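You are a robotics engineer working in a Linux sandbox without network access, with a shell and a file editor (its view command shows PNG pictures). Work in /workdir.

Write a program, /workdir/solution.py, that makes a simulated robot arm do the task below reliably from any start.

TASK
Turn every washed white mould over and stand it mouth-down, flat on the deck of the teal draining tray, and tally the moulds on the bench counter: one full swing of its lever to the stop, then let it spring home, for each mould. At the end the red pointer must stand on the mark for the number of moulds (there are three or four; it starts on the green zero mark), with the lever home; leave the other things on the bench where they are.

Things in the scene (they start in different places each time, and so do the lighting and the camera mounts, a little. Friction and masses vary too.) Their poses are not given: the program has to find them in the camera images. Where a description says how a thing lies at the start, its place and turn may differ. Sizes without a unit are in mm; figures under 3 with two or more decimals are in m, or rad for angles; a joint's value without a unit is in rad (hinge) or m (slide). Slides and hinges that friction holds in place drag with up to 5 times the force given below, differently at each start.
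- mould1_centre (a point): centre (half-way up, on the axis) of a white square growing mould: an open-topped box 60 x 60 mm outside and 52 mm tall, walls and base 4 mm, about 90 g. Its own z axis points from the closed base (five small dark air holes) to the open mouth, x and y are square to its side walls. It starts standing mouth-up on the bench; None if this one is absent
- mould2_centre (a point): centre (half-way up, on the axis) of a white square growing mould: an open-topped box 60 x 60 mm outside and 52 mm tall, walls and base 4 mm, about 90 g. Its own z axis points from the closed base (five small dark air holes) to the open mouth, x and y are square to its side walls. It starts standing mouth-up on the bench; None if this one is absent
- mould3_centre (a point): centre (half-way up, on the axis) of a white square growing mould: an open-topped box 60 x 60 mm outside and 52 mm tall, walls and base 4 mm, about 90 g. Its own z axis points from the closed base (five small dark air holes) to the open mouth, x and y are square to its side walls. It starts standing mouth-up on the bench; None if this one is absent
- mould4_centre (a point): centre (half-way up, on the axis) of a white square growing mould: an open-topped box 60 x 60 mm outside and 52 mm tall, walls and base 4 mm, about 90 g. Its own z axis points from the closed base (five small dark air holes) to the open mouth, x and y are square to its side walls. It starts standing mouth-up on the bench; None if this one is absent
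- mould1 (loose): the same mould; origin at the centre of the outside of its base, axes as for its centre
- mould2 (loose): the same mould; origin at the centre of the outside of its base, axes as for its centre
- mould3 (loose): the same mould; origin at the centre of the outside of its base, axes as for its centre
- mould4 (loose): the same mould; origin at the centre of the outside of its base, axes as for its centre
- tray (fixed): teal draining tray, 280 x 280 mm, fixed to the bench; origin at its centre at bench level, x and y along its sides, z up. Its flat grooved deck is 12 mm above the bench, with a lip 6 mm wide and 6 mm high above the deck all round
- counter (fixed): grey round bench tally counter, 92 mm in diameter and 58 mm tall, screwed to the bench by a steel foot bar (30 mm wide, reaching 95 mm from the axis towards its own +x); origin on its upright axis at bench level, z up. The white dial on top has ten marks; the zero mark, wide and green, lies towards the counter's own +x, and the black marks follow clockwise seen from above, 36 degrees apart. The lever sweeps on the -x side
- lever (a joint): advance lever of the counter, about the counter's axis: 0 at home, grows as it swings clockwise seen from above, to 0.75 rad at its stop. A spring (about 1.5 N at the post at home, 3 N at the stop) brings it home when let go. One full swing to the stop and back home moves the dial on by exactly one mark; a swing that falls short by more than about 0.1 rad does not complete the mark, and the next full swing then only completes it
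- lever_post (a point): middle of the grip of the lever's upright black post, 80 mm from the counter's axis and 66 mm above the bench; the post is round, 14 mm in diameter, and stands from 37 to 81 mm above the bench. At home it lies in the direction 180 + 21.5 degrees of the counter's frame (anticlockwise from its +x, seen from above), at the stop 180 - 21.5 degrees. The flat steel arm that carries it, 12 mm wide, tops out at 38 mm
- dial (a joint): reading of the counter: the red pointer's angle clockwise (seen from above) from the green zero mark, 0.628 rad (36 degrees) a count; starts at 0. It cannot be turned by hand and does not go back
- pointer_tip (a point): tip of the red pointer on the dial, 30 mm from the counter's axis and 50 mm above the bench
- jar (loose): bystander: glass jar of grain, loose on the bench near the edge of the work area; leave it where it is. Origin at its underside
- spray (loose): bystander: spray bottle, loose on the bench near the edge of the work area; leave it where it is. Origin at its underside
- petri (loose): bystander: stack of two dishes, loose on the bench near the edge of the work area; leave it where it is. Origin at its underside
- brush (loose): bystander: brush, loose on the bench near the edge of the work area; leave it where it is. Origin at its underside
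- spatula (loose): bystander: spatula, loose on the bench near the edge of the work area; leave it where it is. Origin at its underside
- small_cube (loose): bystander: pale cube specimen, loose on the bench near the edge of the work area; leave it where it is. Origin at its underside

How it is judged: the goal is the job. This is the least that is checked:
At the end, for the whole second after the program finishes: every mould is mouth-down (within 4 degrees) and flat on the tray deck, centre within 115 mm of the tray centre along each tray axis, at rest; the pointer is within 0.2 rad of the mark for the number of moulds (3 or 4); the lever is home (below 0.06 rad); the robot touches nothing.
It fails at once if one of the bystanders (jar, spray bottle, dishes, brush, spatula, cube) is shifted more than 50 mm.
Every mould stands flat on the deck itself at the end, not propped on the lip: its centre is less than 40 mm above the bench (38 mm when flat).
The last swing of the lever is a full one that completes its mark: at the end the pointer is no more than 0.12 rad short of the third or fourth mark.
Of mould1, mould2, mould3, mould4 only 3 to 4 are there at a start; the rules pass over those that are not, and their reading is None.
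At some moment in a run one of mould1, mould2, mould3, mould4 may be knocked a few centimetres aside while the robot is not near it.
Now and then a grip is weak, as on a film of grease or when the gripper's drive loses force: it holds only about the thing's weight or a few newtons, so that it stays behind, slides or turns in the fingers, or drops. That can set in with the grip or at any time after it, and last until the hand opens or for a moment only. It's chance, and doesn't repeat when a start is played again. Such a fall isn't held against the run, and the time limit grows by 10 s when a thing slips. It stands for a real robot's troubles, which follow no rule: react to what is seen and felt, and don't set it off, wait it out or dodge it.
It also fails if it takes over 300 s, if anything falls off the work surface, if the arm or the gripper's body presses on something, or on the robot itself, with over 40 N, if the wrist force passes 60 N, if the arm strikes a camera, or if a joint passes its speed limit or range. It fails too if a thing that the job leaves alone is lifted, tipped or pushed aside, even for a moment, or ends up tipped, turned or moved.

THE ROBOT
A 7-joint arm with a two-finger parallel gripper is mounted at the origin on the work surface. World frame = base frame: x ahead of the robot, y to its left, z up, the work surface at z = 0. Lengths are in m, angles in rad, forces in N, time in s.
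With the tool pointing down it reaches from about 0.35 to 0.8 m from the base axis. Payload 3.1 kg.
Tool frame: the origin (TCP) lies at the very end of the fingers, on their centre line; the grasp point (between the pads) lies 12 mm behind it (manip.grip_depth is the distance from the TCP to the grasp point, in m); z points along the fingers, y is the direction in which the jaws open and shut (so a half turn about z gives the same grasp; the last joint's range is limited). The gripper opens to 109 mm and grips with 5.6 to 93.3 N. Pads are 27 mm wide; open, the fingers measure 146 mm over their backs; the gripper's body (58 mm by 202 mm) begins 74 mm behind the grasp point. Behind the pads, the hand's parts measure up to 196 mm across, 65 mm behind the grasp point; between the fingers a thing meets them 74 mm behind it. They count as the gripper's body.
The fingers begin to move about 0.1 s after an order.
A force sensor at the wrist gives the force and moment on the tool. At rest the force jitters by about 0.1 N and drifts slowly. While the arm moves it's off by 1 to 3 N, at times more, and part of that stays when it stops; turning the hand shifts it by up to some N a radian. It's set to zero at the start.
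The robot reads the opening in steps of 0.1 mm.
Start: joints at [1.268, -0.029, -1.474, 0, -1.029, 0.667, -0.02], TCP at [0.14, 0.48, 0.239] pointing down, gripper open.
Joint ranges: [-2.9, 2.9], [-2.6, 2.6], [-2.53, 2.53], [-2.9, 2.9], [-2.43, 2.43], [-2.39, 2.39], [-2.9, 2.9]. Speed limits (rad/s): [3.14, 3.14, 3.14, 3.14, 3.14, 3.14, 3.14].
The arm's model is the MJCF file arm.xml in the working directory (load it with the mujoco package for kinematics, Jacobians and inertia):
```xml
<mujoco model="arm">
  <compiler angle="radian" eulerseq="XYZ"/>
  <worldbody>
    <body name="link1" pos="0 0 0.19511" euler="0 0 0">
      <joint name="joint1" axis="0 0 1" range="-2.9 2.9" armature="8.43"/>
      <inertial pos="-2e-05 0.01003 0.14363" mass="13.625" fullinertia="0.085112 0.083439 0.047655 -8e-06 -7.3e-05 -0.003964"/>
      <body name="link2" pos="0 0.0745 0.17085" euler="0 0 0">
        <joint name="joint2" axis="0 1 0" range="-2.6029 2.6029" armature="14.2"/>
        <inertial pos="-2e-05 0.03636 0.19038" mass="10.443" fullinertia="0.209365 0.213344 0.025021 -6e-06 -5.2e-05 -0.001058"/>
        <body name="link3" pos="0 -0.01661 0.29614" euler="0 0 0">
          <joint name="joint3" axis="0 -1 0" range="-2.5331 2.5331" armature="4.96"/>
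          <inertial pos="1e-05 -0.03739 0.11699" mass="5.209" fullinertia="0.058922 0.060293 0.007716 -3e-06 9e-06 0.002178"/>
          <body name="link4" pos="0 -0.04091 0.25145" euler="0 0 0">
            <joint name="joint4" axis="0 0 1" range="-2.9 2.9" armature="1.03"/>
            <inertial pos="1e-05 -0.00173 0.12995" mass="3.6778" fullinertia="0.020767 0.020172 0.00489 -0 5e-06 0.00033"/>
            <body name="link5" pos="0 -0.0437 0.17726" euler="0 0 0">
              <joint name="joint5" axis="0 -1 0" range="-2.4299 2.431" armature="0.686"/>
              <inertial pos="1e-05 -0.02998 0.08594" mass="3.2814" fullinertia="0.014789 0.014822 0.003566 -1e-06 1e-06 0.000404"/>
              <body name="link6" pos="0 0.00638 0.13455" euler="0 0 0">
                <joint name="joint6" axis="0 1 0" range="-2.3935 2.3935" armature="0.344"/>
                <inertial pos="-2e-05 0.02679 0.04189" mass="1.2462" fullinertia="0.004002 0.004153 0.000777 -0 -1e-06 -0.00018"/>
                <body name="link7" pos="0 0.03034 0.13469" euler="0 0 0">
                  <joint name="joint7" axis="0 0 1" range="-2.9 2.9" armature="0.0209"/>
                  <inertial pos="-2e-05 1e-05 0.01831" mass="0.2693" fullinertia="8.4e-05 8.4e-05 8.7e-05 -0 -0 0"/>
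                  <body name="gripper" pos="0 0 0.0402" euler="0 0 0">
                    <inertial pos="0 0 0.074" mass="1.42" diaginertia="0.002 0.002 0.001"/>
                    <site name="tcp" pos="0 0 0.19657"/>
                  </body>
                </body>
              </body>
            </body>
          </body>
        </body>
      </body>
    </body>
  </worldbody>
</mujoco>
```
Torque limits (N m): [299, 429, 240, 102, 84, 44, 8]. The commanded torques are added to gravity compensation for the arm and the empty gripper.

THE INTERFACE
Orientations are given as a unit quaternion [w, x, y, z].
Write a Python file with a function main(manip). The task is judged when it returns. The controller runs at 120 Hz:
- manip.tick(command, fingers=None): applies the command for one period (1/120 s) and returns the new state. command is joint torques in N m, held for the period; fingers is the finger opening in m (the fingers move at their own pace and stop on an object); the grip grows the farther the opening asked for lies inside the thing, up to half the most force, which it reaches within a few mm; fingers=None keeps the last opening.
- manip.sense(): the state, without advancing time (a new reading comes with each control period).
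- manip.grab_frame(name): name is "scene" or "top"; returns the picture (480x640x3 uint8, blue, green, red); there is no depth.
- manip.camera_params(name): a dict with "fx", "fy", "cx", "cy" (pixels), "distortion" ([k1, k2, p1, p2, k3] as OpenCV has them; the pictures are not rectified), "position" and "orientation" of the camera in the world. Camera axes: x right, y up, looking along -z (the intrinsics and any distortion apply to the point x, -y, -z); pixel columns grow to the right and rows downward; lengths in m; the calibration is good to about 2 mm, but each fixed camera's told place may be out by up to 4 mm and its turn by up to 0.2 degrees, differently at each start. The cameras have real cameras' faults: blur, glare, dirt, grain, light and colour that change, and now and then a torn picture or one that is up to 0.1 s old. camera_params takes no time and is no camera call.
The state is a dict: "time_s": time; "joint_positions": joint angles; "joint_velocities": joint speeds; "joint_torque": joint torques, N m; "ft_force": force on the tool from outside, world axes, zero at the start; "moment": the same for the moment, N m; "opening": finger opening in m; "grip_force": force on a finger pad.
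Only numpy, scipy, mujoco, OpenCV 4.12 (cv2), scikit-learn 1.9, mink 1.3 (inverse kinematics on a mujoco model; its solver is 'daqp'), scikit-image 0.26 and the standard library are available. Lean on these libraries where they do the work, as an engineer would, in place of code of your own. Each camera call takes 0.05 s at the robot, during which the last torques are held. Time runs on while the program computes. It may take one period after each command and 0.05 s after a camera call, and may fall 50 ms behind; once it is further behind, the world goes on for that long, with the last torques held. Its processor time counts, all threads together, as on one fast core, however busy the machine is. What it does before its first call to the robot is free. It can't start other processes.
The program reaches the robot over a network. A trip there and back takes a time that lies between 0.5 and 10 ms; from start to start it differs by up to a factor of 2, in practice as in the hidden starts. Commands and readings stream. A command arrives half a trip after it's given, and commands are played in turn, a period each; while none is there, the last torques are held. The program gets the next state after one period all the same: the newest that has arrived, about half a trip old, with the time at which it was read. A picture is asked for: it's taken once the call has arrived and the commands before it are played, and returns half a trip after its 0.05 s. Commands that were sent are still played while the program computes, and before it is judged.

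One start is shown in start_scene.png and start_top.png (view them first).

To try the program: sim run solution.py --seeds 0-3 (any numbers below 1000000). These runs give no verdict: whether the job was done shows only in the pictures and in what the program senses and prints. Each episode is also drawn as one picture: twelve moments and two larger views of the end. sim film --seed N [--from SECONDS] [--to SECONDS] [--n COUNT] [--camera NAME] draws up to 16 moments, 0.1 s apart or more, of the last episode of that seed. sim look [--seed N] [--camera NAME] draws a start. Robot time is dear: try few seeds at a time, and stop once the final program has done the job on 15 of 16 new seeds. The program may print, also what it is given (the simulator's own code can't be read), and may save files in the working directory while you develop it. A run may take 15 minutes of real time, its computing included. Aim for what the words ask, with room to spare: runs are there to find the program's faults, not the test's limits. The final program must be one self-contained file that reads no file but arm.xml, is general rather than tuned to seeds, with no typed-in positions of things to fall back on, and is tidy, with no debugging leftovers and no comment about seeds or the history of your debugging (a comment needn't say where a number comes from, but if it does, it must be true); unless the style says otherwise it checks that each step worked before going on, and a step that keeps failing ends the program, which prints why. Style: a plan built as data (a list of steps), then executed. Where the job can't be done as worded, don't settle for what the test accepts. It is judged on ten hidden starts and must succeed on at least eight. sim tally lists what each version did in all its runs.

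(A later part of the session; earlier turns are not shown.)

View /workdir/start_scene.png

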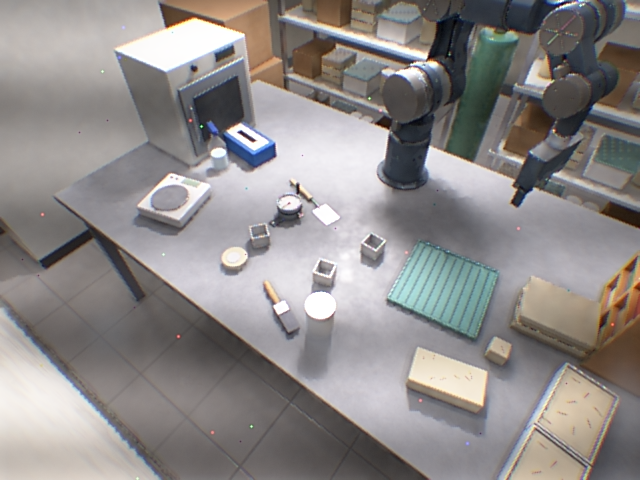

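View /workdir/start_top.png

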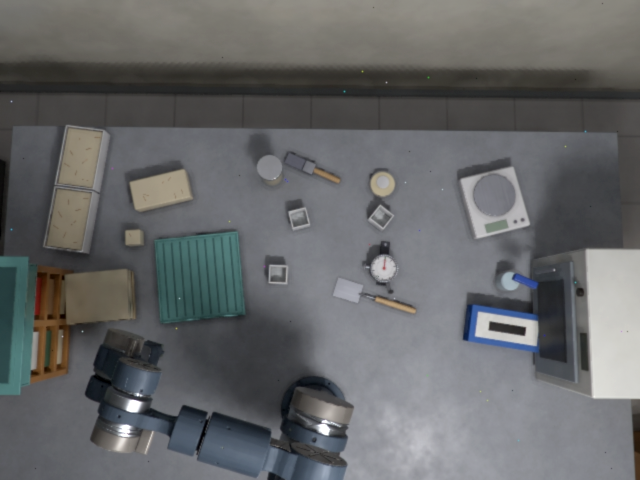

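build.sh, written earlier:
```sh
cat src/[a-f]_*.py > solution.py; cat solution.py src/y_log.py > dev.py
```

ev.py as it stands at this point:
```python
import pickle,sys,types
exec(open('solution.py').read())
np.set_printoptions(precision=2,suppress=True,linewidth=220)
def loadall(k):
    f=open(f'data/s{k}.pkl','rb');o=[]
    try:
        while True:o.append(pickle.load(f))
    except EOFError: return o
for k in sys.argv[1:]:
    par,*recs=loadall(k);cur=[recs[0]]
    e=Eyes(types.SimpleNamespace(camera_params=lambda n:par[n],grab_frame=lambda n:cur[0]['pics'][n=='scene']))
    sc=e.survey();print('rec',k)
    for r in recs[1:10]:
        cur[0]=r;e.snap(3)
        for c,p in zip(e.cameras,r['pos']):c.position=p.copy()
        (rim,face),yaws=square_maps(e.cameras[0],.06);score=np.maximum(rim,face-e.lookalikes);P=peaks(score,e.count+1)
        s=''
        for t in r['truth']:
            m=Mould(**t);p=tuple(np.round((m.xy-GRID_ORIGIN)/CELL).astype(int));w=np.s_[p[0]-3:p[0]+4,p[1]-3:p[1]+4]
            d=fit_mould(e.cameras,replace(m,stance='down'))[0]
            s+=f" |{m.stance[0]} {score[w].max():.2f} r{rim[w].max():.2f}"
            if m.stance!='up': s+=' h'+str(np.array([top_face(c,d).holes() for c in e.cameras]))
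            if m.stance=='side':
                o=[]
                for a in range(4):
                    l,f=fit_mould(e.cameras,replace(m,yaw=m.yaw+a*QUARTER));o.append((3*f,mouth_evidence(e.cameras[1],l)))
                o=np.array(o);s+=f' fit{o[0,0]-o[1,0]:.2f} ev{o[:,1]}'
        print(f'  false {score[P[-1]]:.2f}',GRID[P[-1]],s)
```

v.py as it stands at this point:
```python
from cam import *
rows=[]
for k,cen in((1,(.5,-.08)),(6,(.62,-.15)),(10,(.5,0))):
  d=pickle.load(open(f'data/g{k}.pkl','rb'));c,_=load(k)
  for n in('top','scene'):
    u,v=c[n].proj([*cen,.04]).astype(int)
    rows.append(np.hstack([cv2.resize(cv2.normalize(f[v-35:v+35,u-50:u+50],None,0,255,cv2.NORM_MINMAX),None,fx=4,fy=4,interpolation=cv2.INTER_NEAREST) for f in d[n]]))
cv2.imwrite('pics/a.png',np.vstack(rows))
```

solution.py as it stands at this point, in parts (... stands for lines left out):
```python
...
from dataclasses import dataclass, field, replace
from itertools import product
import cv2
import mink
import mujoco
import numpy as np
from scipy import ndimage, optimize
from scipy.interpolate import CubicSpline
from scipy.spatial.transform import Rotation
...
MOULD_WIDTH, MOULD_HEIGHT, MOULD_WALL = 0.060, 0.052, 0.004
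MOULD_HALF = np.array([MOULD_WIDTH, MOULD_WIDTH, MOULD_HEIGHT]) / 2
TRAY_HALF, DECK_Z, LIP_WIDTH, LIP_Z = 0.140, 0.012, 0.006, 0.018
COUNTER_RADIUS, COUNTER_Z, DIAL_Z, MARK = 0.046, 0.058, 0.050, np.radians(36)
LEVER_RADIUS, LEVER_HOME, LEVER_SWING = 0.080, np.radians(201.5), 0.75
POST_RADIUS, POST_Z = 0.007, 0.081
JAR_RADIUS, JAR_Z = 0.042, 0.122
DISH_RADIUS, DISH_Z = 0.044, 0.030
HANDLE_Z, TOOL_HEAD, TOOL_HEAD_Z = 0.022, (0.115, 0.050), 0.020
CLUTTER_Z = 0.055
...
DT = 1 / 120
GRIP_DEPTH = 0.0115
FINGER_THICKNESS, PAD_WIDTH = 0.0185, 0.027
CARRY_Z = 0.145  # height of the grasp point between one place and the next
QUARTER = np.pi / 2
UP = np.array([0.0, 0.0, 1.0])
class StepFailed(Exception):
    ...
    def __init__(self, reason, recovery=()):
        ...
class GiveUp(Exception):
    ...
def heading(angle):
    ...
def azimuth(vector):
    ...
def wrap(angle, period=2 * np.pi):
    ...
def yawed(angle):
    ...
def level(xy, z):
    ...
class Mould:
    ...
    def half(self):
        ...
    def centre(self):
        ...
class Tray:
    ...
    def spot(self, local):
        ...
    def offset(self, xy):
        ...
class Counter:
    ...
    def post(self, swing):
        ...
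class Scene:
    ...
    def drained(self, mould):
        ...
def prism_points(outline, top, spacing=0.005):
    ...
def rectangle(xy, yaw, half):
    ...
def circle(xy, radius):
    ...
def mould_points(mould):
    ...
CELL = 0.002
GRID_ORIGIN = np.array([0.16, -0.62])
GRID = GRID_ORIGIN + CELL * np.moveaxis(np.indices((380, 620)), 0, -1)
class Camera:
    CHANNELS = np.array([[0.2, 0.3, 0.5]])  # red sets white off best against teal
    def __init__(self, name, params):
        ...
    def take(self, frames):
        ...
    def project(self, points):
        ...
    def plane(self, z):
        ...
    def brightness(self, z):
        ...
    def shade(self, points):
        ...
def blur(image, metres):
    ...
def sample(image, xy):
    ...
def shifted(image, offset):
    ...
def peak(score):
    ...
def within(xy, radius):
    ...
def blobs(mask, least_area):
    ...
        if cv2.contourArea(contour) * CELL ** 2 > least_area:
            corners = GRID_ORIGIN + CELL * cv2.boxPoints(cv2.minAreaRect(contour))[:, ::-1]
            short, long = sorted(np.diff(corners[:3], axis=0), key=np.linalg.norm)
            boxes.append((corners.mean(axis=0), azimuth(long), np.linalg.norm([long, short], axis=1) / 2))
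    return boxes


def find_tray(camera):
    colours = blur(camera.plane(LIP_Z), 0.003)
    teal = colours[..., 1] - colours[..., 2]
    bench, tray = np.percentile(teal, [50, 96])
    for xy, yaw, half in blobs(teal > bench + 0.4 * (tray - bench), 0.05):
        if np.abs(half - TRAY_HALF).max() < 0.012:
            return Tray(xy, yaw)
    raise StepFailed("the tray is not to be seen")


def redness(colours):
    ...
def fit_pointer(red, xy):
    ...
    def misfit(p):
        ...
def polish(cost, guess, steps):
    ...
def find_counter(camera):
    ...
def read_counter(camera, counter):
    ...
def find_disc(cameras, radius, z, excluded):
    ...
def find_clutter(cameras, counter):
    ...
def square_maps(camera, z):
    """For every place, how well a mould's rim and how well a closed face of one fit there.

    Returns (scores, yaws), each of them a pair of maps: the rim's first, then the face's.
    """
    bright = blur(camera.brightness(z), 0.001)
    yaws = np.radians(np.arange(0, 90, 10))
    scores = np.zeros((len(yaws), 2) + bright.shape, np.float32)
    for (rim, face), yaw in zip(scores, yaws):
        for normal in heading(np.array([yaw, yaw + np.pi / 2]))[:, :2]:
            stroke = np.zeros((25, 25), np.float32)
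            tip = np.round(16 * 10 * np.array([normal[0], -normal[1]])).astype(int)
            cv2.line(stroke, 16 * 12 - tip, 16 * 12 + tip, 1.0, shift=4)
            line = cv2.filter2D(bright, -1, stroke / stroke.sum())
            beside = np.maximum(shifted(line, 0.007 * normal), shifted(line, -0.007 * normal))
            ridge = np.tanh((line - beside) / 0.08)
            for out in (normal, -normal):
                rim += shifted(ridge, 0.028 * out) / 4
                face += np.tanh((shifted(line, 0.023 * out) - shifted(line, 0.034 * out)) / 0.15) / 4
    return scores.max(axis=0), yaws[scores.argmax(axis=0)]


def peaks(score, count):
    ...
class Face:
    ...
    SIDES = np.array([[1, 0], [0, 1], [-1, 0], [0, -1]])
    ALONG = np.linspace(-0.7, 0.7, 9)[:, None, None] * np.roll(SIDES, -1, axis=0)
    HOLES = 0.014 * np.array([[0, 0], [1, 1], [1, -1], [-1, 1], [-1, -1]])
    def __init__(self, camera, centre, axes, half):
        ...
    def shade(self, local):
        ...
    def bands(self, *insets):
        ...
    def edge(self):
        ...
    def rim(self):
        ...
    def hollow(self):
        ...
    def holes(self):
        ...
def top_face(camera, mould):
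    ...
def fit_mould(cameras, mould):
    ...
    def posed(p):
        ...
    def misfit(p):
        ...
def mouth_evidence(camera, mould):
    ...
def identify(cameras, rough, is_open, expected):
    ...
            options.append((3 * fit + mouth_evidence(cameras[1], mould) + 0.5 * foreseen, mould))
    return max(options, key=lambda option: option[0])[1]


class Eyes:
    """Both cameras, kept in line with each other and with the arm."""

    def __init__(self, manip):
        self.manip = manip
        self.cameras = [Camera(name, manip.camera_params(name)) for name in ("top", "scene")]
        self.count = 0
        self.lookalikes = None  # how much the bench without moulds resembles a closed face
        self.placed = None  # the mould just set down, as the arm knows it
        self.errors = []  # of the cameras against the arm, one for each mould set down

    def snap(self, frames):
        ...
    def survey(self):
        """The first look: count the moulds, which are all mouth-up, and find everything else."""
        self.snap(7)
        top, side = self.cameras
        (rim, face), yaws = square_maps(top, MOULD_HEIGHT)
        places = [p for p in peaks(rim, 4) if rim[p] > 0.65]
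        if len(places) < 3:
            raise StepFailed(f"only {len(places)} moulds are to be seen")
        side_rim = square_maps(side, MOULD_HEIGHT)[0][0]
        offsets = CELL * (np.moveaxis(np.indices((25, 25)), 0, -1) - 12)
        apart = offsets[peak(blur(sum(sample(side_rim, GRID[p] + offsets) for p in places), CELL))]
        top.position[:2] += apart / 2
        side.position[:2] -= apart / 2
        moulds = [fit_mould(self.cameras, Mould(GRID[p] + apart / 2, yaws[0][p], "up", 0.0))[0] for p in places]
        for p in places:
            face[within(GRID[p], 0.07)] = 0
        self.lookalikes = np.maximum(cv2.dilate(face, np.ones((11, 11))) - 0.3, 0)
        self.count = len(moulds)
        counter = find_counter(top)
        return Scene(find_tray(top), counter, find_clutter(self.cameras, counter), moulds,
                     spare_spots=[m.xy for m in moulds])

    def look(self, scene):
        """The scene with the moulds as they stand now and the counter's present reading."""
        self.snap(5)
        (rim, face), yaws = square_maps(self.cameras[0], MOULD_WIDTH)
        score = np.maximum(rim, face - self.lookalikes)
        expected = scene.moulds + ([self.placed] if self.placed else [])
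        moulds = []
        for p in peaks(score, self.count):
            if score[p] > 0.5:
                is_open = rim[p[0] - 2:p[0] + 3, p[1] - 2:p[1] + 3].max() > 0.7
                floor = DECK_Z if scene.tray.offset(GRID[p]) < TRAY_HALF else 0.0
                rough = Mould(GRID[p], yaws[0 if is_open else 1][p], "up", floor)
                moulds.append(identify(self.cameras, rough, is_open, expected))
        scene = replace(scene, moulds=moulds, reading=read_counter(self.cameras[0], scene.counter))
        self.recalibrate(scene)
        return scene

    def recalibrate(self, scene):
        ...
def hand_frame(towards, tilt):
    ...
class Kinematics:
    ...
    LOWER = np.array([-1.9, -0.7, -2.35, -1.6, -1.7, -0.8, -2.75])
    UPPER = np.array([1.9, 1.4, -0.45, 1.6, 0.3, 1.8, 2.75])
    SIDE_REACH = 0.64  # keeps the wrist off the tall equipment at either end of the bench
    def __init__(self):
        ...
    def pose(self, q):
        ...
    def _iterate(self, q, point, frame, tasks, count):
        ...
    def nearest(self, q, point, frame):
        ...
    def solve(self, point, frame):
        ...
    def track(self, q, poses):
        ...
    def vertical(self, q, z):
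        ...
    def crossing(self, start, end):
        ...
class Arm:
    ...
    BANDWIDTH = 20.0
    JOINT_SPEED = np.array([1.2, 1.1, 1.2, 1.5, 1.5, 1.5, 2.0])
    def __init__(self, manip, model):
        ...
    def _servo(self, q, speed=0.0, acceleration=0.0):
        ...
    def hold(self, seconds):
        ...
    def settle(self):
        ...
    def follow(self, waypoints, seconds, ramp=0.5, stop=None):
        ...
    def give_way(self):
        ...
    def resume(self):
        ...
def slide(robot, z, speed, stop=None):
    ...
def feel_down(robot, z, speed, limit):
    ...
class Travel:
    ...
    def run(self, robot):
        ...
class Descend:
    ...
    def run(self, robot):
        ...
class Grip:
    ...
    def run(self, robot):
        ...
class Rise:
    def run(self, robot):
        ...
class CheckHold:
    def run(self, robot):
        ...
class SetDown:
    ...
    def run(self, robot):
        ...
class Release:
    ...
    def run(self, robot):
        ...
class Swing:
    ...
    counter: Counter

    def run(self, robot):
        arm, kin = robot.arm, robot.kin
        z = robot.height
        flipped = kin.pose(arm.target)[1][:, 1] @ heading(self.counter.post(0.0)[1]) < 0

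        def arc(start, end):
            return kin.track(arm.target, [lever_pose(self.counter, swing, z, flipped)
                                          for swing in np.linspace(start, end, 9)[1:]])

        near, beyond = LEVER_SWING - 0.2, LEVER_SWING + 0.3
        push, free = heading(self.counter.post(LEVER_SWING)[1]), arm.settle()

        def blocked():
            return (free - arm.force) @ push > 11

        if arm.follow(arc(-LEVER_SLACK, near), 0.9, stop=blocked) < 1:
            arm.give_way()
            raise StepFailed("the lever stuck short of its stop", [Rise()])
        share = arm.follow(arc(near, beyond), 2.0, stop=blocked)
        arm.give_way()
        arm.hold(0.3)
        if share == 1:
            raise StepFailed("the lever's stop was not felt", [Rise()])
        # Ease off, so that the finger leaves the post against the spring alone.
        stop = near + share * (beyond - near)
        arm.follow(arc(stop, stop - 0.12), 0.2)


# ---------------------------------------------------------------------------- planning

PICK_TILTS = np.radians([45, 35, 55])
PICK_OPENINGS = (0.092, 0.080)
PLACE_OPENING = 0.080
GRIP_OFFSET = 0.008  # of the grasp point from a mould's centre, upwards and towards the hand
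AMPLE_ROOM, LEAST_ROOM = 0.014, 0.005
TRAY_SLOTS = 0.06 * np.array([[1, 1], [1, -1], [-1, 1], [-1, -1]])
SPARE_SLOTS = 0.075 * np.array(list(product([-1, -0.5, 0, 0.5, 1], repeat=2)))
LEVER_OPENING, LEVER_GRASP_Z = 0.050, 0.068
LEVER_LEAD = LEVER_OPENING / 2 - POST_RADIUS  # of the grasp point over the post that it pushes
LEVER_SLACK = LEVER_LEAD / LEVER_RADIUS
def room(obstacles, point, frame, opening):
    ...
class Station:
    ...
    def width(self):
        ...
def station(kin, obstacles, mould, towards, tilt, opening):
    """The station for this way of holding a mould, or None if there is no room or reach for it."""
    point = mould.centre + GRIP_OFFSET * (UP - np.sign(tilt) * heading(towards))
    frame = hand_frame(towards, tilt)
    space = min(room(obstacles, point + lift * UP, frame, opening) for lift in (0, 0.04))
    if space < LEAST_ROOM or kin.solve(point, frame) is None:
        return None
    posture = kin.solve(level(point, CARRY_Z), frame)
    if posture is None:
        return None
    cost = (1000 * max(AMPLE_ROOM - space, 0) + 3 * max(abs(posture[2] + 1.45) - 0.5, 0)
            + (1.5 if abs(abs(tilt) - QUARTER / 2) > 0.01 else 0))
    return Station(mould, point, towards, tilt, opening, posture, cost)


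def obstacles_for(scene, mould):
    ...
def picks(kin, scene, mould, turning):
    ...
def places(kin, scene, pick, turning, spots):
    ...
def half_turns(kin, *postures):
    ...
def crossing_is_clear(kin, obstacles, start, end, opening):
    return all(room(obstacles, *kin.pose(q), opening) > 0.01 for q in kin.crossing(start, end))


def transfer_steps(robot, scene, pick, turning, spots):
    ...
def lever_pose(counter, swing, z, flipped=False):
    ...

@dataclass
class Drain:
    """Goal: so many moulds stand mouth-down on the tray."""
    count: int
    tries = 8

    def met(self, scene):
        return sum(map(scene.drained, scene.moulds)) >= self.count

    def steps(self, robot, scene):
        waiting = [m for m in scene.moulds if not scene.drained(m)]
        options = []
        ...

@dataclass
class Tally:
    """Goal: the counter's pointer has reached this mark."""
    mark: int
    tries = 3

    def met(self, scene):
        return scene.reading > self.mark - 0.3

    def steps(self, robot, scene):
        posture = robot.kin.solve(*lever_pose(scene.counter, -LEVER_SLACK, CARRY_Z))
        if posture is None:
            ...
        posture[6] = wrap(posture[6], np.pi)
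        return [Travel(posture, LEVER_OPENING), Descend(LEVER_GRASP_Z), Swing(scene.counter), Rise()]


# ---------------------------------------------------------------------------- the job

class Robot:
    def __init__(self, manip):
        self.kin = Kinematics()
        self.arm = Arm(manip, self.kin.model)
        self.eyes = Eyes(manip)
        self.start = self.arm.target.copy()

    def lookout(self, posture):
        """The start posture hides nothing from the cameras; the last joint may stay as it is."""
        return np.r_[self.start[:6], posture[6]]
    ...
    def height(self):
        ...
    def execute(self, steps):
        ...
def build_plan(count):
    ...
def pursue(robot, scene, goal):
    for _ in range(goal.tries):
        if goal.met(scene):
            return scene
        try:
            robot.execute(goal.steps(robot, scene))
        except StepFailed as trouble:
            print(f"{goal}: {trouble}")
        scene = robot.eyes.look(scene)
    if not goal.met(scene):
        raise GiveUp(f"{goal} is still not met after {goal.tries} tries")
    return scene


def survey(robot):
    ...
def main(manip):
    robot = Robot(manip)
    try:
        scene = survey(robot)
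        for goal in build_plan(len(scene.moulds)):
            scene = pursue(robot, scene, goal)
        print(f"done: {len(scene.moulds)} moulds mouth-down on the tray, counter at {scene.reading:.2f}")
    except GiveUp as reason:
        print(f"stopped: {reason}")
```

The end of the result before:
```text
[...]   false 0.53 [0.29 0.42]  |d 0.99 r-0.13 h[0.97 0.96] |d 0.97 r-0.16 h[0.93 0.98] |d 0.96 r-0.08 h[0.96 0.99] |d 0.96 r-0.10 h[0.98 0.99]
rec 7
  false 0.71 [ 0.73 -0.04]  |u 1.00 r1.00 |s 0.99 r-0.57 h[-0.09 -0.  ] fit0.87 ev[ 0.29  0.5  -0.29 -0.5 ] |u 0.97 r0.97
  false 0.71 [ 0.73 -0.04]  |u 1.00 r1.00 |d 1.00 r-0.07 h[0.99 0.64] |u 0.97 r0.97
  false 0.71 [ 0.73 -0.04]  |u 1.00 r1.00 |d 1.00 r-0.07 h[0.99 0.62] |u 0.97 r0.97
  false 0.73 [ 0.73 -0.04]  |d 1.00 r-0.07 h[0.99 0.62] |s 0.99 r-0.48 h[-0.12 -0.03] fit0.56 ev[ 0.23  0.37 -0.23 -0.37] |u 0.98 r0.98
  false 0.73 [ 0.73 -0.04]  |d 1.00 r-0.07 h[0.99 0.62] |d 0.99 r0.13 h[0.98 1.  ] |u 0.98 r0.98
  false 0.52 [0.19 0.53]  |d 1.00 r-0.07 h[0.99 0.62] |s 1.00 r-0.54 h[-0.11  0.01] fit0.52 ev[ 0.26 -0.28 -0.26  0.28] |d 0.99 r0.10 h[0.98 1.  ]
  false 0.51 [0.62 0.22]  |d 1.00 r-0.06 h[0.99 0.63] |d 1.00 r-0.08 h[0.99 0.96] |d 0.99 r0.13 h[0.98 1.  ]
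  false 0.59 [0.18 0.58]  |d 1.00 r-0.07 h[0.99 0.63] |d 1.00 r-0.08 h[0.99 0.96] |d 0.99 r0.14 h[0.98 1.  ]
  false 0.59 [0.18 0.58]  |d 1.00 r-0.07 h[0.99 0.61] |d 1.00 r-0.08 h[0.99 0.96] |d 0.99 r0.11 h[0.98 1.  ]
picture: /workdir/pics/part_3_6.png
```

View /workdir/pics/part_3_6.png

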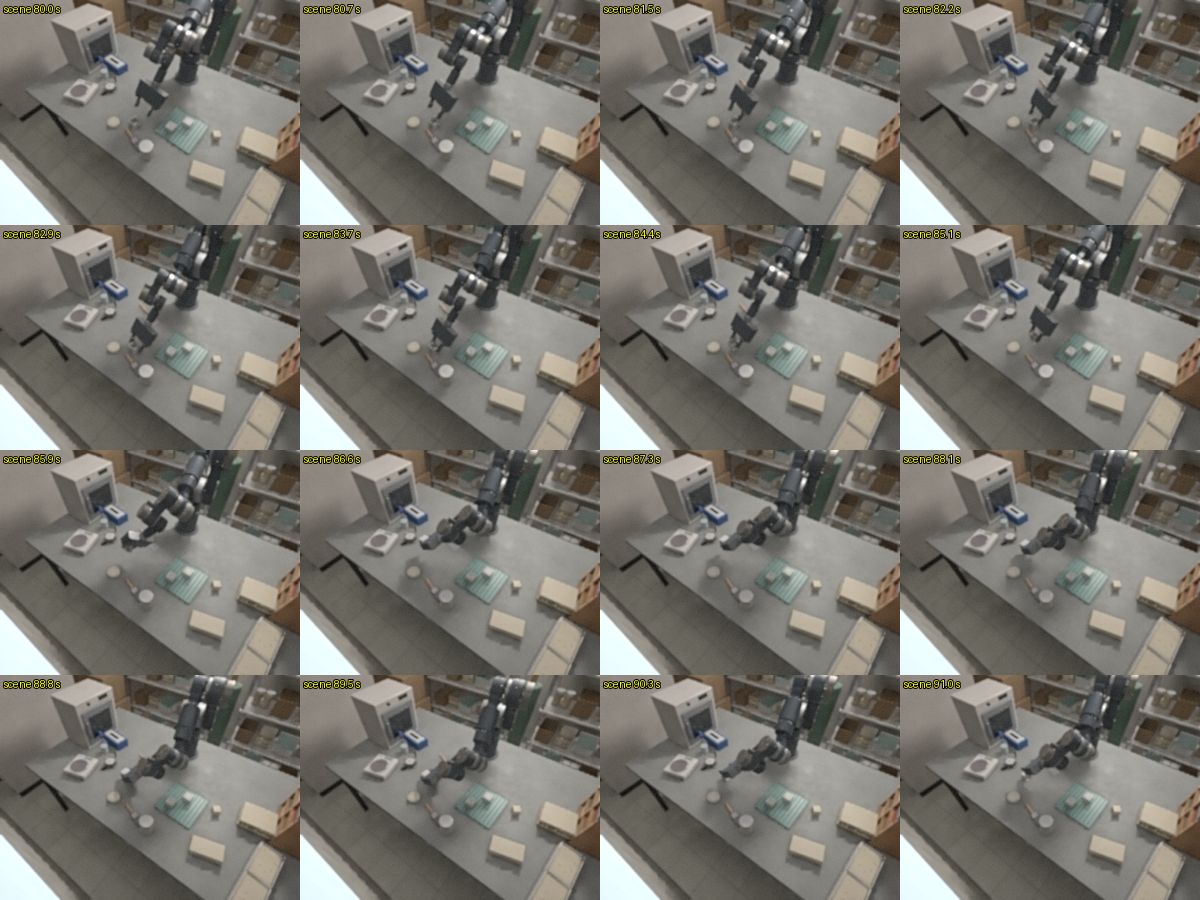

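```bash
cd /workdir; cat > ed.py <<'E'
def sub(f,*prs):
    s=open(f).read()
    for a,b in zip(prs[::2],prs[1::2]):
        assert a in s,(f,a); s=s.replace(a,b)
    open(f,'w').write(s)
E
python - <<'E'
from ed import sub
sub('src/b_vision.py','''def find_tray(camera):
    colours = blur(camera.plane(LIP_Z), 0.003)
    teal = colours[..., 1] - colours[..., 2]
    bench, tray = np.percentile(teal, [50, 96])
    for xy, yaw, half in blobs(teal > bench + 0.4 * (tray - bench), 0.05):
''','''def tealness(camera, z):
    """0 for the bench's colour, 1 for the tray's."""
    colours = blur(camera.plane(z), 0.003)
    teal = colours[..., 1] - colours[..., 2]
    bench, tray = np.percentile(teal, [50, 97])
    return (teal - bench) / (tray - bench)


def find_tray(camera):
    for xy, yaw, half in blobs(tealness(camera, LIP_Z) > 0.4, 0.05):
''',
'''    return scores.max(axis=0), yaws[scores.argmax(axis=0)]
''','''    # A face is also white and, but for its air holes, plain.
    filled = cv2.morphologyEx(bright, cv2.MORPH_CLOSE, np.ones((6, 6)))
    variance = cv2.blur(filled ** 2, (17, 17)) - cv2.blur(filled, (17, 17)) ** 2
    flaws = np.clip(4 * np.sqrt(np.abs(variance)) - 0.2, 0, 1) + np.clip(blur(tealness(camera, z), 0.008) - 0.4, 0, 1)
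    best = scores.max(axis=0)
    best[1] -= flaws
    return best, yaws[scores.argmax(axis=0)]
''',
'''    def __init__(self, manip):
        self.manip = manip
        self.cameras = [Camera(name, manip.camera_params(name)) for name in ("top", "scene")]
''','''    def __init__(self, manip, hand):
        """`hand` is where the gripper's body is whenever pictures are taken."""
        self.manip = manip
        self.cameras = [Camera(name, manip.camera_params(name)) for name in ("top", "scene")]
        eye = self.cameras[0].position
        self.visible = ~within(eye + (hand - eye) * eye[2] / (eye[2] - hand[2]), 0.15)
        self.visible = ndimage.binary_erosion(self.visible, iterations=10)
''',
"peaks(rim, 4)","peaks(rim * self.visible, 4)",
"score = np.maximum(rim, face - self.lookalikes)","score = np.maximum(rim, face - self.lookalikes) * self.visible")
sub('src/f_main.py','''        self.eyes = Eyes(manip)
        self.start = self.arm.target.copy()
''','''        self.start = self.arm.target.copy()
        self.eyes = Eyes(manip, self.kin.pose(self.start)[0] + 0.14 * UP)
        self.stop_felt = False  # whether the lever's last swing was felt to reach the stop
''',"goal.met(scene)","goal.met(robot, scene)",
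'''        print(f"done: {len(scene.moulds)} moulds mouth-down on the tray, counter at {scene.reading:.2f}")
''','''        if round(scene.reading) != count:
            raise GiveUp(f"the counter reads {scene.reading:.1f} for {count} moulds")
        print(f"done: {count} moulds mouth-down on the tray, counter at {scene.reading:.2f}")
''','''        for goal in build_plan(len(scene.moulds)):''','''        count = len(scene.moulds)
        for goal in build_plan(count):''')
sub('src/e_plan.py',"def met(self, scene):","def met(self, robot, scene):",
"        return scene.reading > self.mark - 0.3","        return scene.reading > self.mark - (0.4 if robot.stop_felt else 0.15)",
'''    return all(room(obstacles, *kin.pose(q), opening) > 0.01 for q in kin.crossing(start, end))''',
'''    """Whether the hand, and a mould in it, keep their distance all the way."""
    return all(room(obstacles, point, frame, opening) > 0.018
               and np.linalg.norm(obstacles - point, axis=1).min() > MOULD_WIDTH
               for point, frame in map(kin.pose, kin.crossing(start, end)))''',
"PICK_OPENINGS = (0.092, 0.080)","PICK_OPENINGS = (0.092, 0.082, 0.072)",
"    cost = (1000 * max(AMPLE_ROOM - space, 0) + 3","    cost = (1000 * max(AMPLE_ROOM - space, 0) + 100 * max(2 * AMPLE_ROOM - space, 0)\n            + 3",
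"[0])[:6]:","[0])[:10]:")
sub('src/d_steps.py','''        def arc(start''','''        robot.stop_felt = False

        def arc(start''','''        # Ease off,''','''        robot.stop_felt = True
        # Ease off,''',"< 0\n\n        robot.stop_felt","< 0\n        robot.stop_felt")
sub('ev.py',"[n=='scene']))","[n=='scene']),np.array([.14,.48,.39]))","face-e.lookalikes);","face-e.lookalikes)*e.visible;")
E
sh build.sh; python ev.py 2 3 4 5 6 7 | sed -E 's/ h\[[^]]*\]//g; s/ fit[^|]*//g; s/ r-?[0-9.]+//g'
cat > stress.py <<'E'
import pickle,sys,types,time,copy,collections
exec(open('solution.py').read())
def scene_of(k):
    d=pickle.load(open(f'data/g{k}.pkl','rb'));it={n:iter(d[n]*9) for n in('top','scene')}
    e=Eyes(types.SimpleNamespace(camera_params=lambda n:d['cam'][n],grab_frame=lambda n:next(it[n])),np.array([.14,.48,.39]));return e.survey()
kin=Kinematics();start=np.array([1.268,-.0215,-1.487,0,-1.032,.667,0])
robot=types.SimpleNamespace(kin=kin,lookout=lambda p:np.r_[start[:6],p[6]])
_ts=transfer_steps;PK=[0]
def transfer_steps(r,s,pick,t,sp):PK[0]=(pick,t);return _ts(r,s,pick,t,sp)
rng=np.random.default_rng(int(sys.argv[1]))
def free(sc,m,old):
    o=np.vstack([sc.clutter]+[mould_points(x) for x in sc.moulds if x is not old])
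    if (np.abs((o-m.centre)@yawed(m.yaw))[:,:2]-m.half[:2]).max(1).min()<.002: return False
    c=sc.tray.offset(rectangle(m.xy,m.yaw,m.half));return (c.max()<.134 if m.floor else c.min()>.14)
for k in range(12):
  base=scene_of(k)
  for rep in range(2):
    sc=copy.deepcopy(base);n=0;tm=0;log='';ev=rng.integers(0,6,2);mc=0
    while not all(map(sc.drained,sc.moulds)) and n<16:
        for e,big in zip(ev,(0,1)):
          if n==e:
            for _ in range(100):
                old=sc.moulds[rng.integers(len(sc.moulds))]
                if big and sc.drained(old): continue
                xy=old.xy+rng.uniform(.03,.08)*heading(rng.uniform(0,7))[:2]
                m=Mould(xy,rng.uniform(0,7) if big else old.yaw,rng.choice(['up','side','side','down']) if big else old.stance,DECK_Z*(sc.tray.offset(xy)<.14))
                if free(sc,m,old): sc.moulds=[x for x in sc.moulds if x is not old]+[m];log+='!';break
        t=time.process_time()
        try: st=Drain(4).steps(robot,sc)
        except StepFailed: log+=' STUCK '+str([(m.stance,m.xy.round(3),round(float(m.yaw),2)) for m in sc.moulds]);pickle.dump((k,[vars(m) for m in sc.moulds]),open(f'data/stuck{sys.argv[1]}_{k}_{rep}.pkl','wb'));break
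        tm=max(tm,time.process_time()-t);p,tu=PK[0];mc=max(mc,p.cost);n+=1;log+='t' if tu else 'M'
        sc.moulds=[x for x in sc.moulds if x is not p.mould]+[st[7].result]
    print(k,len(sc.moulds),n,f'tmax{tm:.1f} c{mc:.1f}',log,flush=True)
E
for s in 1 2 3; do OMP_NUM_THREADS=1 python stress.py $s > data/st$s.txt & done; wait; cat data/st?.txt
```

```text
rec 2
  false 0.49 [0.32 0.38]  |u 0.99 |s 0.99|u 0.97 |u 0.85
  false 0.54 [0.45 0.53]  |u 0.99 |d 0.99 |u 0.93 |u 0.88
  false 0.53 [0.32 0.38]  |s 1.00|d 0.99 |u 0.92 |u 0.87
  false 0.53 [0.45 0.53]  |d 1.00 |d 0.99 |u 0.92 |u 0.88
  false 0.54 [0.45 0.53]  |d 1.00 |s 0.99|d 0.99 |u 0.87
  false 0.69 [0.33 0.38]  |d 1.00 |d 1.00 |d 0.99 |u 0.87
  false 0.53 [0.32 0.38]  |d 1.00 |s 1.00|d 0.98 |d 0.99
  false 0.55 [0.45 0.53]  |d 1.00 |d 1.00 |d 1.00 |d 0.99
  false 0.58 [0.32 0.38]  |d 1.00 |d 0.99 |d 0.99 |d 0.99
rec 3
  false 0.52 [ 0.54 -0.12]  |u 0.99 |u 0.93 |s 0.96
  false 0.52 [ 0.54 -0.12]  |u 0.99 |d 0.95 |u 0.95
  false 0.39 [0.6  0.17]  |s 0.97|u 0.95 |d 0.96
  false 0.39 [0.6  0.17]  |d 0.96 |d 0.96 |u 0.95
  false 0.39 [0.72 0.59]  |d 0.97 |s 0.96|d 0.95
  false 0.40 [0.6  0.17]  |d 0.96 |d 0.95 |d 0.95
  false 0.39 [0.72 0.59]  |d 0.97 |d 0.96 |d 0.96
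  false 0.39 [ 0.35 -0.23]  |d 0.97 |d 0.96 |d 0.95
  false 0.40 [0.72 0.59]  |d 0.97 |d 0.97 |d 0.97
rec 4
  false 0.67 [0.77 0.02]  |u 1.00 |s 1.00|u 0.99 |u 0.99
  false 0.66 [0.77 0.02]  |u 0.99 |d 0.99 |u 0.99 |u 0.98
  false 0.66 [0.77 0.02]  |d 0.99 |u 0.99 |u 0.99 |s 0.93
  false 0.66 [0.77 0.02]  |d 1.00 |u 1.00 |u 0.99 |d 0.94
rec 5
  false 0.62 [0.46 0.13]  |u 1.00 |u 1.00 |s 1.00|u 0.94
  false 0.62 [0.46 0.13]  |u 1.00 |u 1.00 |d 0.99 |u 0.95
  false 0.62 [0.46 0.13]  |u 1.00 |d 0.99 |s 0.99|u 0.95
  false 0.62 [0.46 0.13]  |d 1.00 |u 0.99 |d 0.99 |u 0.94
  false 0.43 [0.46 0.13]  |d 1.00 |s 1.00|u 0.99 |d 0.99
  false 0.43 [0.46 0.13]  |d 1.00 |d 1.00 |u 1.00 |d 0.99
  false 0.47 [0.64 0.18]  |d 1.00 |d 1.00 |d 0.99 |s 0.99
  false 0.44 [0.64 0.18]  |d 1.00 |d 1.00 |d 0.99 |d 0.99
  false 0.43 [0.64 0.18]  |d 1.00 |d 1.00 |d 1.00 |d 0.99
rec 6
  false 0.53 [ 0.53 -0.24]  |s 0.99|u 0.99 |u 0.97 |u 0.93
  false 0.53 [ 0.59 -0.13]  |u 0.99 |u 0.99 |u 0.94 |d 0.98
  false 0.51 [ 0.58 -0.13]  |u 0.98 |d 0.97 |u 0.96 |u 0.89
  false 0.53 [ 0.53 -0.24]  |s 1.00|d 0.98 |u 0.98 |u 0.93
  false 0.52 [ 0.53 -0.24]  |d 0.99 |d 0.97 |u 0.95 |u 0.92
  false 0.52 [ 0.53 -0.24]  |d 1.00 |d 0.99 |u 0.95 |s 0.93
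  false 0.52 [0.29 0.41]  |d 0.99 |d 0.97 |d 0.96 |u 0.89
  false 0.54 [0.29 0.42]  |d 0.99 |d 0.99 |s 0.97|d 0.96
  false 0.53 [0.29 0.42]  |d 0.99 |d 0.97 |d 0.96 |d 0.96
rec 7
  false 0.48 [0.27 0.59]  |u 1.00 |s 0.99|u 0.97
  false 0.45 [ 0.5  -0.45]  |u 1.00 |d 1.00 |u 0.97
  false 0.46 [ 0.5  -0.45]  |u 1.00 |d 1.00 |u 0.97
  false 0.47 [0.27 0.59]  |d 1.00 |s 0.99|u 0.98
  false 0.46 [ 0.5  -0.45]  |d 1.00 |d 0.99 |u 0.98
  false 0.46 [ 0.5  -0.45]  |d 1.00 |s 1.00|d 0.99
  false 0.50 [0.27 0.59]  |d 1.00 |d 1.00 |d 0.99
  false 0.42 [0.4  0.15]  |d 1.00 |d 1.00 |d 0.99
  false 0.46 [ 0.48 -0.47]  |d 1.00 |d 1.00 |d 0.99
0 4 7 tmax0.7 c1.5 tt!t!tMtt
0 4 7 tmax0.7 c1.3 tttt!t!tt
1 4 8 tmax0.7 c1.7 tt!t!tttMt
1 4 8 tmax0.7 c0.6 tt!tt!tttt
2 3 5 tmax0.7 c0.5 tttt!t
2 3 7 tmax0.6 c1.5 ttt!t!tMt
3 4 9 tmax0.7 c2.2 tt!ttt!tttt
3 4 7 tmax0.6 c5.8 !tt!ttttt
4 4 8 tmax0.7 c2.3 tt!t!ttttt
4 4 9 tmax0.7 c1.5 ttttt!!tttt
5 4 8 tmax1.2 c0.7 tttt!!tttt
5 4 8 tmax0.7 c2.6 t!tMt!tMtt
6 3 5 tmax0.5 c5.3 ttt!!tM
6 3 5 tmax0.5 c1.5 !!Mtttt
7 4 8 tmax0.8 c1.5 tt!ttt!ttt
7 4 8 tmax0.8 c2.5 t!tt!Mtttt
8 4 7 tmax1.1 c2.4 ttt!!tttt
8 4 8 tmax0.9 c1.6 tttt!t!ttt
9 3 5 tmax0.5 c1.8 !!ttttt
9 3 6 tmax0.7 c2.1 !ttttt!t
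10 4 7 tmax0.8 c1.9 tt!t!tMtt
10 4 8 tmax0.8 c1.6 t!t!tttttt
11 4 8 tmax0.9 c0.8 t!tttt!ttt
11 4 7 tmax0.5 c2.8 !Mt!ttttt
0 4 7 tmax0.8 c12.7 t!tttt!tt
0 4 7 tmax0.8 c1.5 ttt!t!ttt
1 4 7 tmax0.7 c1.1 tt!t!tttt
1 4 8 tmax0.7 c2.4 ttttt!!ttt
2 3 6 tmax0.6 c1.0 ttt!!ttt
2 3 7 tmax0.5 c0.1 !ttttt!tt
3 4 9 tmax0.7 c2.2 ttt!!ttttMt
3 4 8 tmax0.8 c1.5 t!ttt!ttMt
4 4 7 tmax0.8 c1.5 tt!Mtt!tt
4 4 7 tmax0.7 c1.5 t!!tMtttt
5 4 7 tmax0.7 c2.8 !tttt!ttt
5 4 8 tmax0.7 c1.5 tt!t!ttttt
6 3 5 tmax0.6 c0.3 ttt!!tt
6 3 5 tmax0.5 c1.9 !!ttttt
7 4 7 tmax0.7 c2.3 tt!tt!ttt
7 4 8 tmax0.9 c1.5 tt!t!ttttt
8 4 8 tmax0.8 c1.5 t!tt!tttMt
8 4 7 tmax0.8 c1.5 t!tttt!tM
9 3 6 tmax0.9 c0.8 t!tttt!t
9 3 6 tmax0.6 c1.5 ttt!tM!t
10 4 7 tmax1.0 c0.2 ttt!!tttt
10 4 7 tmax0.9 c0.1 !ttttt!tt
11 4 8 tmax0.7 c1.5 t!!tttttMt
11 4 7 tmax0.8 c0.4 tt!t!tttt
0 4 8 tmax0.8 c1.9 !tttt!tttt
0 4 7 tmax0.7 c1.8 tt!tt!ttt
1 4 7 tmax0.7 c2.5 t!ttt!ttt
1 4 7 tmax0.5 c0.5 !ttttt!tt
2 3 6 tmax0.5 c2.7 !t!tttMt
2 3 5 tmax0.6 c0.0 t!tt!tt
3 4 7 tmax0.8 c2.2 t!tttt!tt
3 4 8 tmax0.7 c8.4 ttt!!ttttt
4 4 7 tmax0.8 c2.3 ttttt!!tt
4 4 8 tmax0.7 c1.5 ttt!tM!ttt
5 4 8 tmax0.8 c6.4 t!tttt!ttt
5 4 8 tmax0.9 c1.5 !tt!ttttMt
6 3 7 tmax0.5 c2.4 !ttt!tMMt
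6 3 7 tmax0.7 c3.2 !ttttt!tt
7 4 8 tmax0.8 c1.5 !ttttt!ttt
7 4 7 tmax0.9 c2.3 t!t!ttttt
8 4 8 tmax0.8 c2.4 !ttttt!ttt
8 4 8 tmax0.8 c1.1 ttt!tt!ttt
9 3 6 tmax0.7 c1.0 t!tttt!t
9 3 6 tmax0.8 c0.1 !t!ttttt
10 4 7 tmax0.9 c1.5 ttt!!tMtt
10 4 7 tmax1.0 c0.0 !tt!ttttt
11 4 7 tmax0.6 c2.8 !!ttttttt
11 4 7 tmax0.7 c1.2 tt!!ttttt
```

```bash
cd /workdir; python - <<'E'
from ed import sub
sub('src/b_vision.py','''    # A face is also white and, but for its air holes, plain.
''','''    # A mould is not teal, and a closed face is plain but for its air holes.
''','''    flaws = np.clip(4 * np.sqrt(np.abs(variance)) - 0.2, 0, 1) + np.clip(blur(tealness(camera, z), 0.008) - 0.4, 0, 1)
    best = scores.max(axis=0)
    best[1] -= flaws
''','''    best = scores.max(axis=0) - np.clip(blur(tealness(camera, z), 0.008) - 0.5, 0, 1)
    best[1] -= np.clip(4 * np.sqrt(np.abs(variance)) - 0.2, 0, 1)
''')
E
sh build.sh; cat > src/z_drop.py <<'E'
_tr=Travel.run;DROPS=[3];RNG=np.random.default_rng()
def tr(s,robot):
    arm=robot.arm
    if s.opening is None and arm.state['grip_force']>10 and DROPS[0]:
        DROPS[0]-=1;t0=arm.state['time_s']+RNG.uniform(0.1,1.9);sv=arm._servo;f=arm.fingers
        def servo(*a):
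            arm.fingers=.075 if t0<arm.state['time_s']<t0+.35 else f; sv(*a)
        arm._servo=servo;_tr(s,robot);arm.hold(max(0,t0+.9-arm.state['time_s']));del arm._servo;arm.fingers=f;NOTE.append(f'DROP{t0:.1f}')
    else:_tr(s,robot)
Travel.run=tr
build_plan=lambda n:[Drain(1),Drain(2)]
E
cat dev.py src/z_drop.py > drop.py; sim run drop.py --seeds 20-23
```

```text
seed 20: ran (103.5 s, 6.71 s of it while the program computed)
  peaks (forces smoothed over 0.04 s; joint_speed as a share of its limit): {'wrist_N': 11.36, 'joint_speed': 0.64}
  printed:
    rec 10
    t=2 up(682,-2,1) up(484,-4,76) up(645,-215,70) r=0.00  
    CheckHold: the mould has slipped out of the fingers
    t=15 side(449,295,-27T) up(682,-2,1) up(645,-215,70) r=-0.01   [turn 45 o92 c0.0 n7] DROP10.9
    CheckHold: the mould has slipped out of the fingers
    t=26 up(369,226,37T) up(682,-2,1) up(645,-215,71) r=-0.00   [turn 45 o92 c1.4 n7] DROP21.5
    CheckHold: the mould has slipped out of the fingers
    t=37 up(485,272,53T) up(682,-2,1) up(645,-215,71) r=0.00   [turn 45 o92 c1.0 n7] DROP33.6
    t=54 up(683,3,1) side(413,260,-37T) up(646,-210,70) r=0.00 exp side(413,260,-38T) [1.2 4.8] [turn 45 o92 c0.0 n7] touch+3.1
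    t=69 down(414,265,51T) up(682,3,1) up(645,-210,70) r=0.04 exp down(414,265,142T) [-0.2  4.6] [turn 45 o92 c0.1 n7] touch-0.0
    t=87 down(414,265,51T) side(547,161,-82T) up(682,3,1) r=0.03 exp side(547,161,-83T) [0.5 4.5] [turn 45 o92 c0.1 n7] touch+0.3
    t=102 down(414,265,51T) up(682,3,1) down(548,161,53T) r=0.02 exp down(547,161,142T) [-0.3  4.3] [turn 45 o92 c0.9 n7] touch+0.3
    stopped: the counter reads 0.0 for 3 moulds
seed 21: ran (86.5 s, 6.25 s of it while the program computed)
  peaks (forces smoothed over 0.04 s; joint_speed as a share of its limit): {'wrist_N': 11.27, 'joint_speed': 0.64}
  printed:
    rec 9
    t=1 up(567,103,41) up(696,109,-3) up(565,-47,34) up(409,-142,27) r=0.00  
    CheckHold: the mould has slipped out of the fingers
    t=13 up(696,109,-3) up(493,88,42) up(565,-47,34) up(409,-142,26) r=-0.00   [turn 45 o92 c0.0 n8] DROP8.5
    CheckHold: the mould has slipped out of the fingers
    t=26 up(696,109,-3) up(406,269,31T) up(565,-47,34) up(409,-142,26) r=-0.01   [turn 45 o92 c0.0 n8] DROP22.1
    CheckHold: the mould has slipped out of the fingers
    t=38 side(466,277,152T) up(696,109,-3) up(565,-47,35) up(409,-142,26) r=-0.00   [turn 45 o92 c0.6 n8] DROP34.2
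    t=53 down(512,395,36T) up(695,105,-3) up(606,-69,35) up(407,-146,27) r=-0.01 exp down(512,395,-55T) [-1.8 -4. ] [turn 45 o92 c1.2 n8] touch+0.1
    t=70 down(512,395,36T) side(373,293,127T) up(694,105,-3) up(407,-146,26) r=-0.01 exp side(372,293,125T) [-2.8 -4. ] [turn 45 o92 c0.0 n8] touch-0.5
    t=85 down(371,292,36T) down(512,395,36T) up(695,105,-3) up(408,-146,27) r=-0.02 exp down(372,293,-55T) [-1.6 -3.3] [turn 45 o92 c0.0 n8] touch+1.0
    stopped: the counter reads -0.0 for 4 moulds
seed 22: ran (104.54 s, 7.72 s of it while the program computed)
  peaks (forces smoothed over 0.04 s; joint_speed as a share of its limit): {'wrist_N': 11.45, 'joint_speed': 0.64}
  printed:
    rec 11
    t=2 up(572,-128,61) up(678,-74,55) up(429,-42,71) up(575,54,21) r=0.00  
    CheckHold: the mould has slipped out of the fingers
    t=15 up(572,-128,60) up(678,-73,56) up(353,-24,68) up(575,54,21) r=-0.02   [turn 45 o92 c0.0 n8] DROP9.8
    CheckHold: the mould has slipped out of the fingers
    t=27 side(540,302,151T) up(572,-128,60) up(678,-73,56) up(575,54,21) r=-0.02   [turn 45 o92 c0.0 n8] DROP23.2
    CheckHold: the mould has slipped out of the fingers
    t=39 up(437,186,85T) up(572,-128,60) up(678,-73,56) up(575,54,21) r=-0.01   [turn 45 o92 c2.6 n8] DROP34.9
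    t=55 side(509,249,-39T) up(569,-126,60) up(675,-71,56) up(572,57,21) r=-0.01 exp side(509,249,-42T) [-3.   2.9] [turn 45 o92 c0.2 n8] touch-0.7
    t=71 down(504,254,48T) up(571,-127,60) up(677,-72,55) up(574,55,21) r=0.00 exp down(506,252,138T) [ 1.4 -0.8] [turn 45 o92 c0.0 n8] touch+6.9
    t=88 down(505,252,48T) side(382,363,-40T) up(572,-129,60) up(679,-74,55) r=-0.01 exp side(382,363,-42T) [ 0.5 -1.2] [turn 45 o92 c0.0 n8] touch-3.2
    t=103 down(503,369,48T) down(506,252,47T) up(572,-129,60) up(679,-75,56) r=-0.02 exp down(503,368,138T) [ 0.6 -1.6] [turn 45 o92 c0.2 n8] touch+1.0
    stopped: the counter reads -0.0 for 4 moulds
seed 23: ran (86.61 s, 6.88 s of it while the program computed)
  peaks (forces smoothed over 0.04 s; joint_speed as a share of its limit): {'wrist_N': 12.2, 'joint_speed': 0.64}
  printed:
    rec 8
    t=2 up(567,-226,18) up(549,72,2) up(437,-27,5) up(620,-20,8) r=0.00  
    CheckHold: the mould has slipped out of the fingers
    t=14 side(522,278,128T) up(549,72,2) up(436,-27,5) up(620,-20,8) r=-0.01   [turn 45 o92 c0.0 n8] DROP10.8
    CheckHold: the mould has slipped out of the fingers
    t=26 up(549,72,2) up(436,-27,6) up(584,265,75T) up(620,-20,7) r=-0.02   [turn 45 o92 c0.1 n8] DROP21.5
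    CheckHold: the mould has slipped out of the fingers
    t=38 side(483,268,-3T) up(549,72,2) up(437,-27,6) up(620,-20,7) r=-0.01   [turn 45 o92 c0.9 n8] DROP34.3
    t=53 down(437,413,80T) up(549,73,2) up(436,-27,6) up(620,-20,7) r=-0.00 exp down(437,413,171T) [-0.7  0.2] [turn 45 o92 c2.4 n8] touch+0.2
    t=69 down(438,414,80T) side(536,275,126T) up(436,-26,6) up(620,-19,8) r=-0.02 exp side(536,276,126T) [-0.1  2. ] [turn 45 o92 c0.0 n8] touch-0.5
    t=85 down(527,289,36T) down(438,414,81T) up(436,-26,6) up(620,-19,8) r=-0.01 exp down(537,277,-54T) [-0.1  2. ] [turn 45 o92 c0.1 n8] touch+0.3
    stopped: the counter reads -0.0 for 4 moulds
seed 20 drawn, picture: /workdir/pics/film_27_20.png
seed 21 drawn, picture: /workdir/pics/film_27_21.png
seed 22 drawn, picture: /workdir/pics/film_27_22.png
seed 23 drawn, picture: /workdir/pics/film_27_23.png
4 run
```

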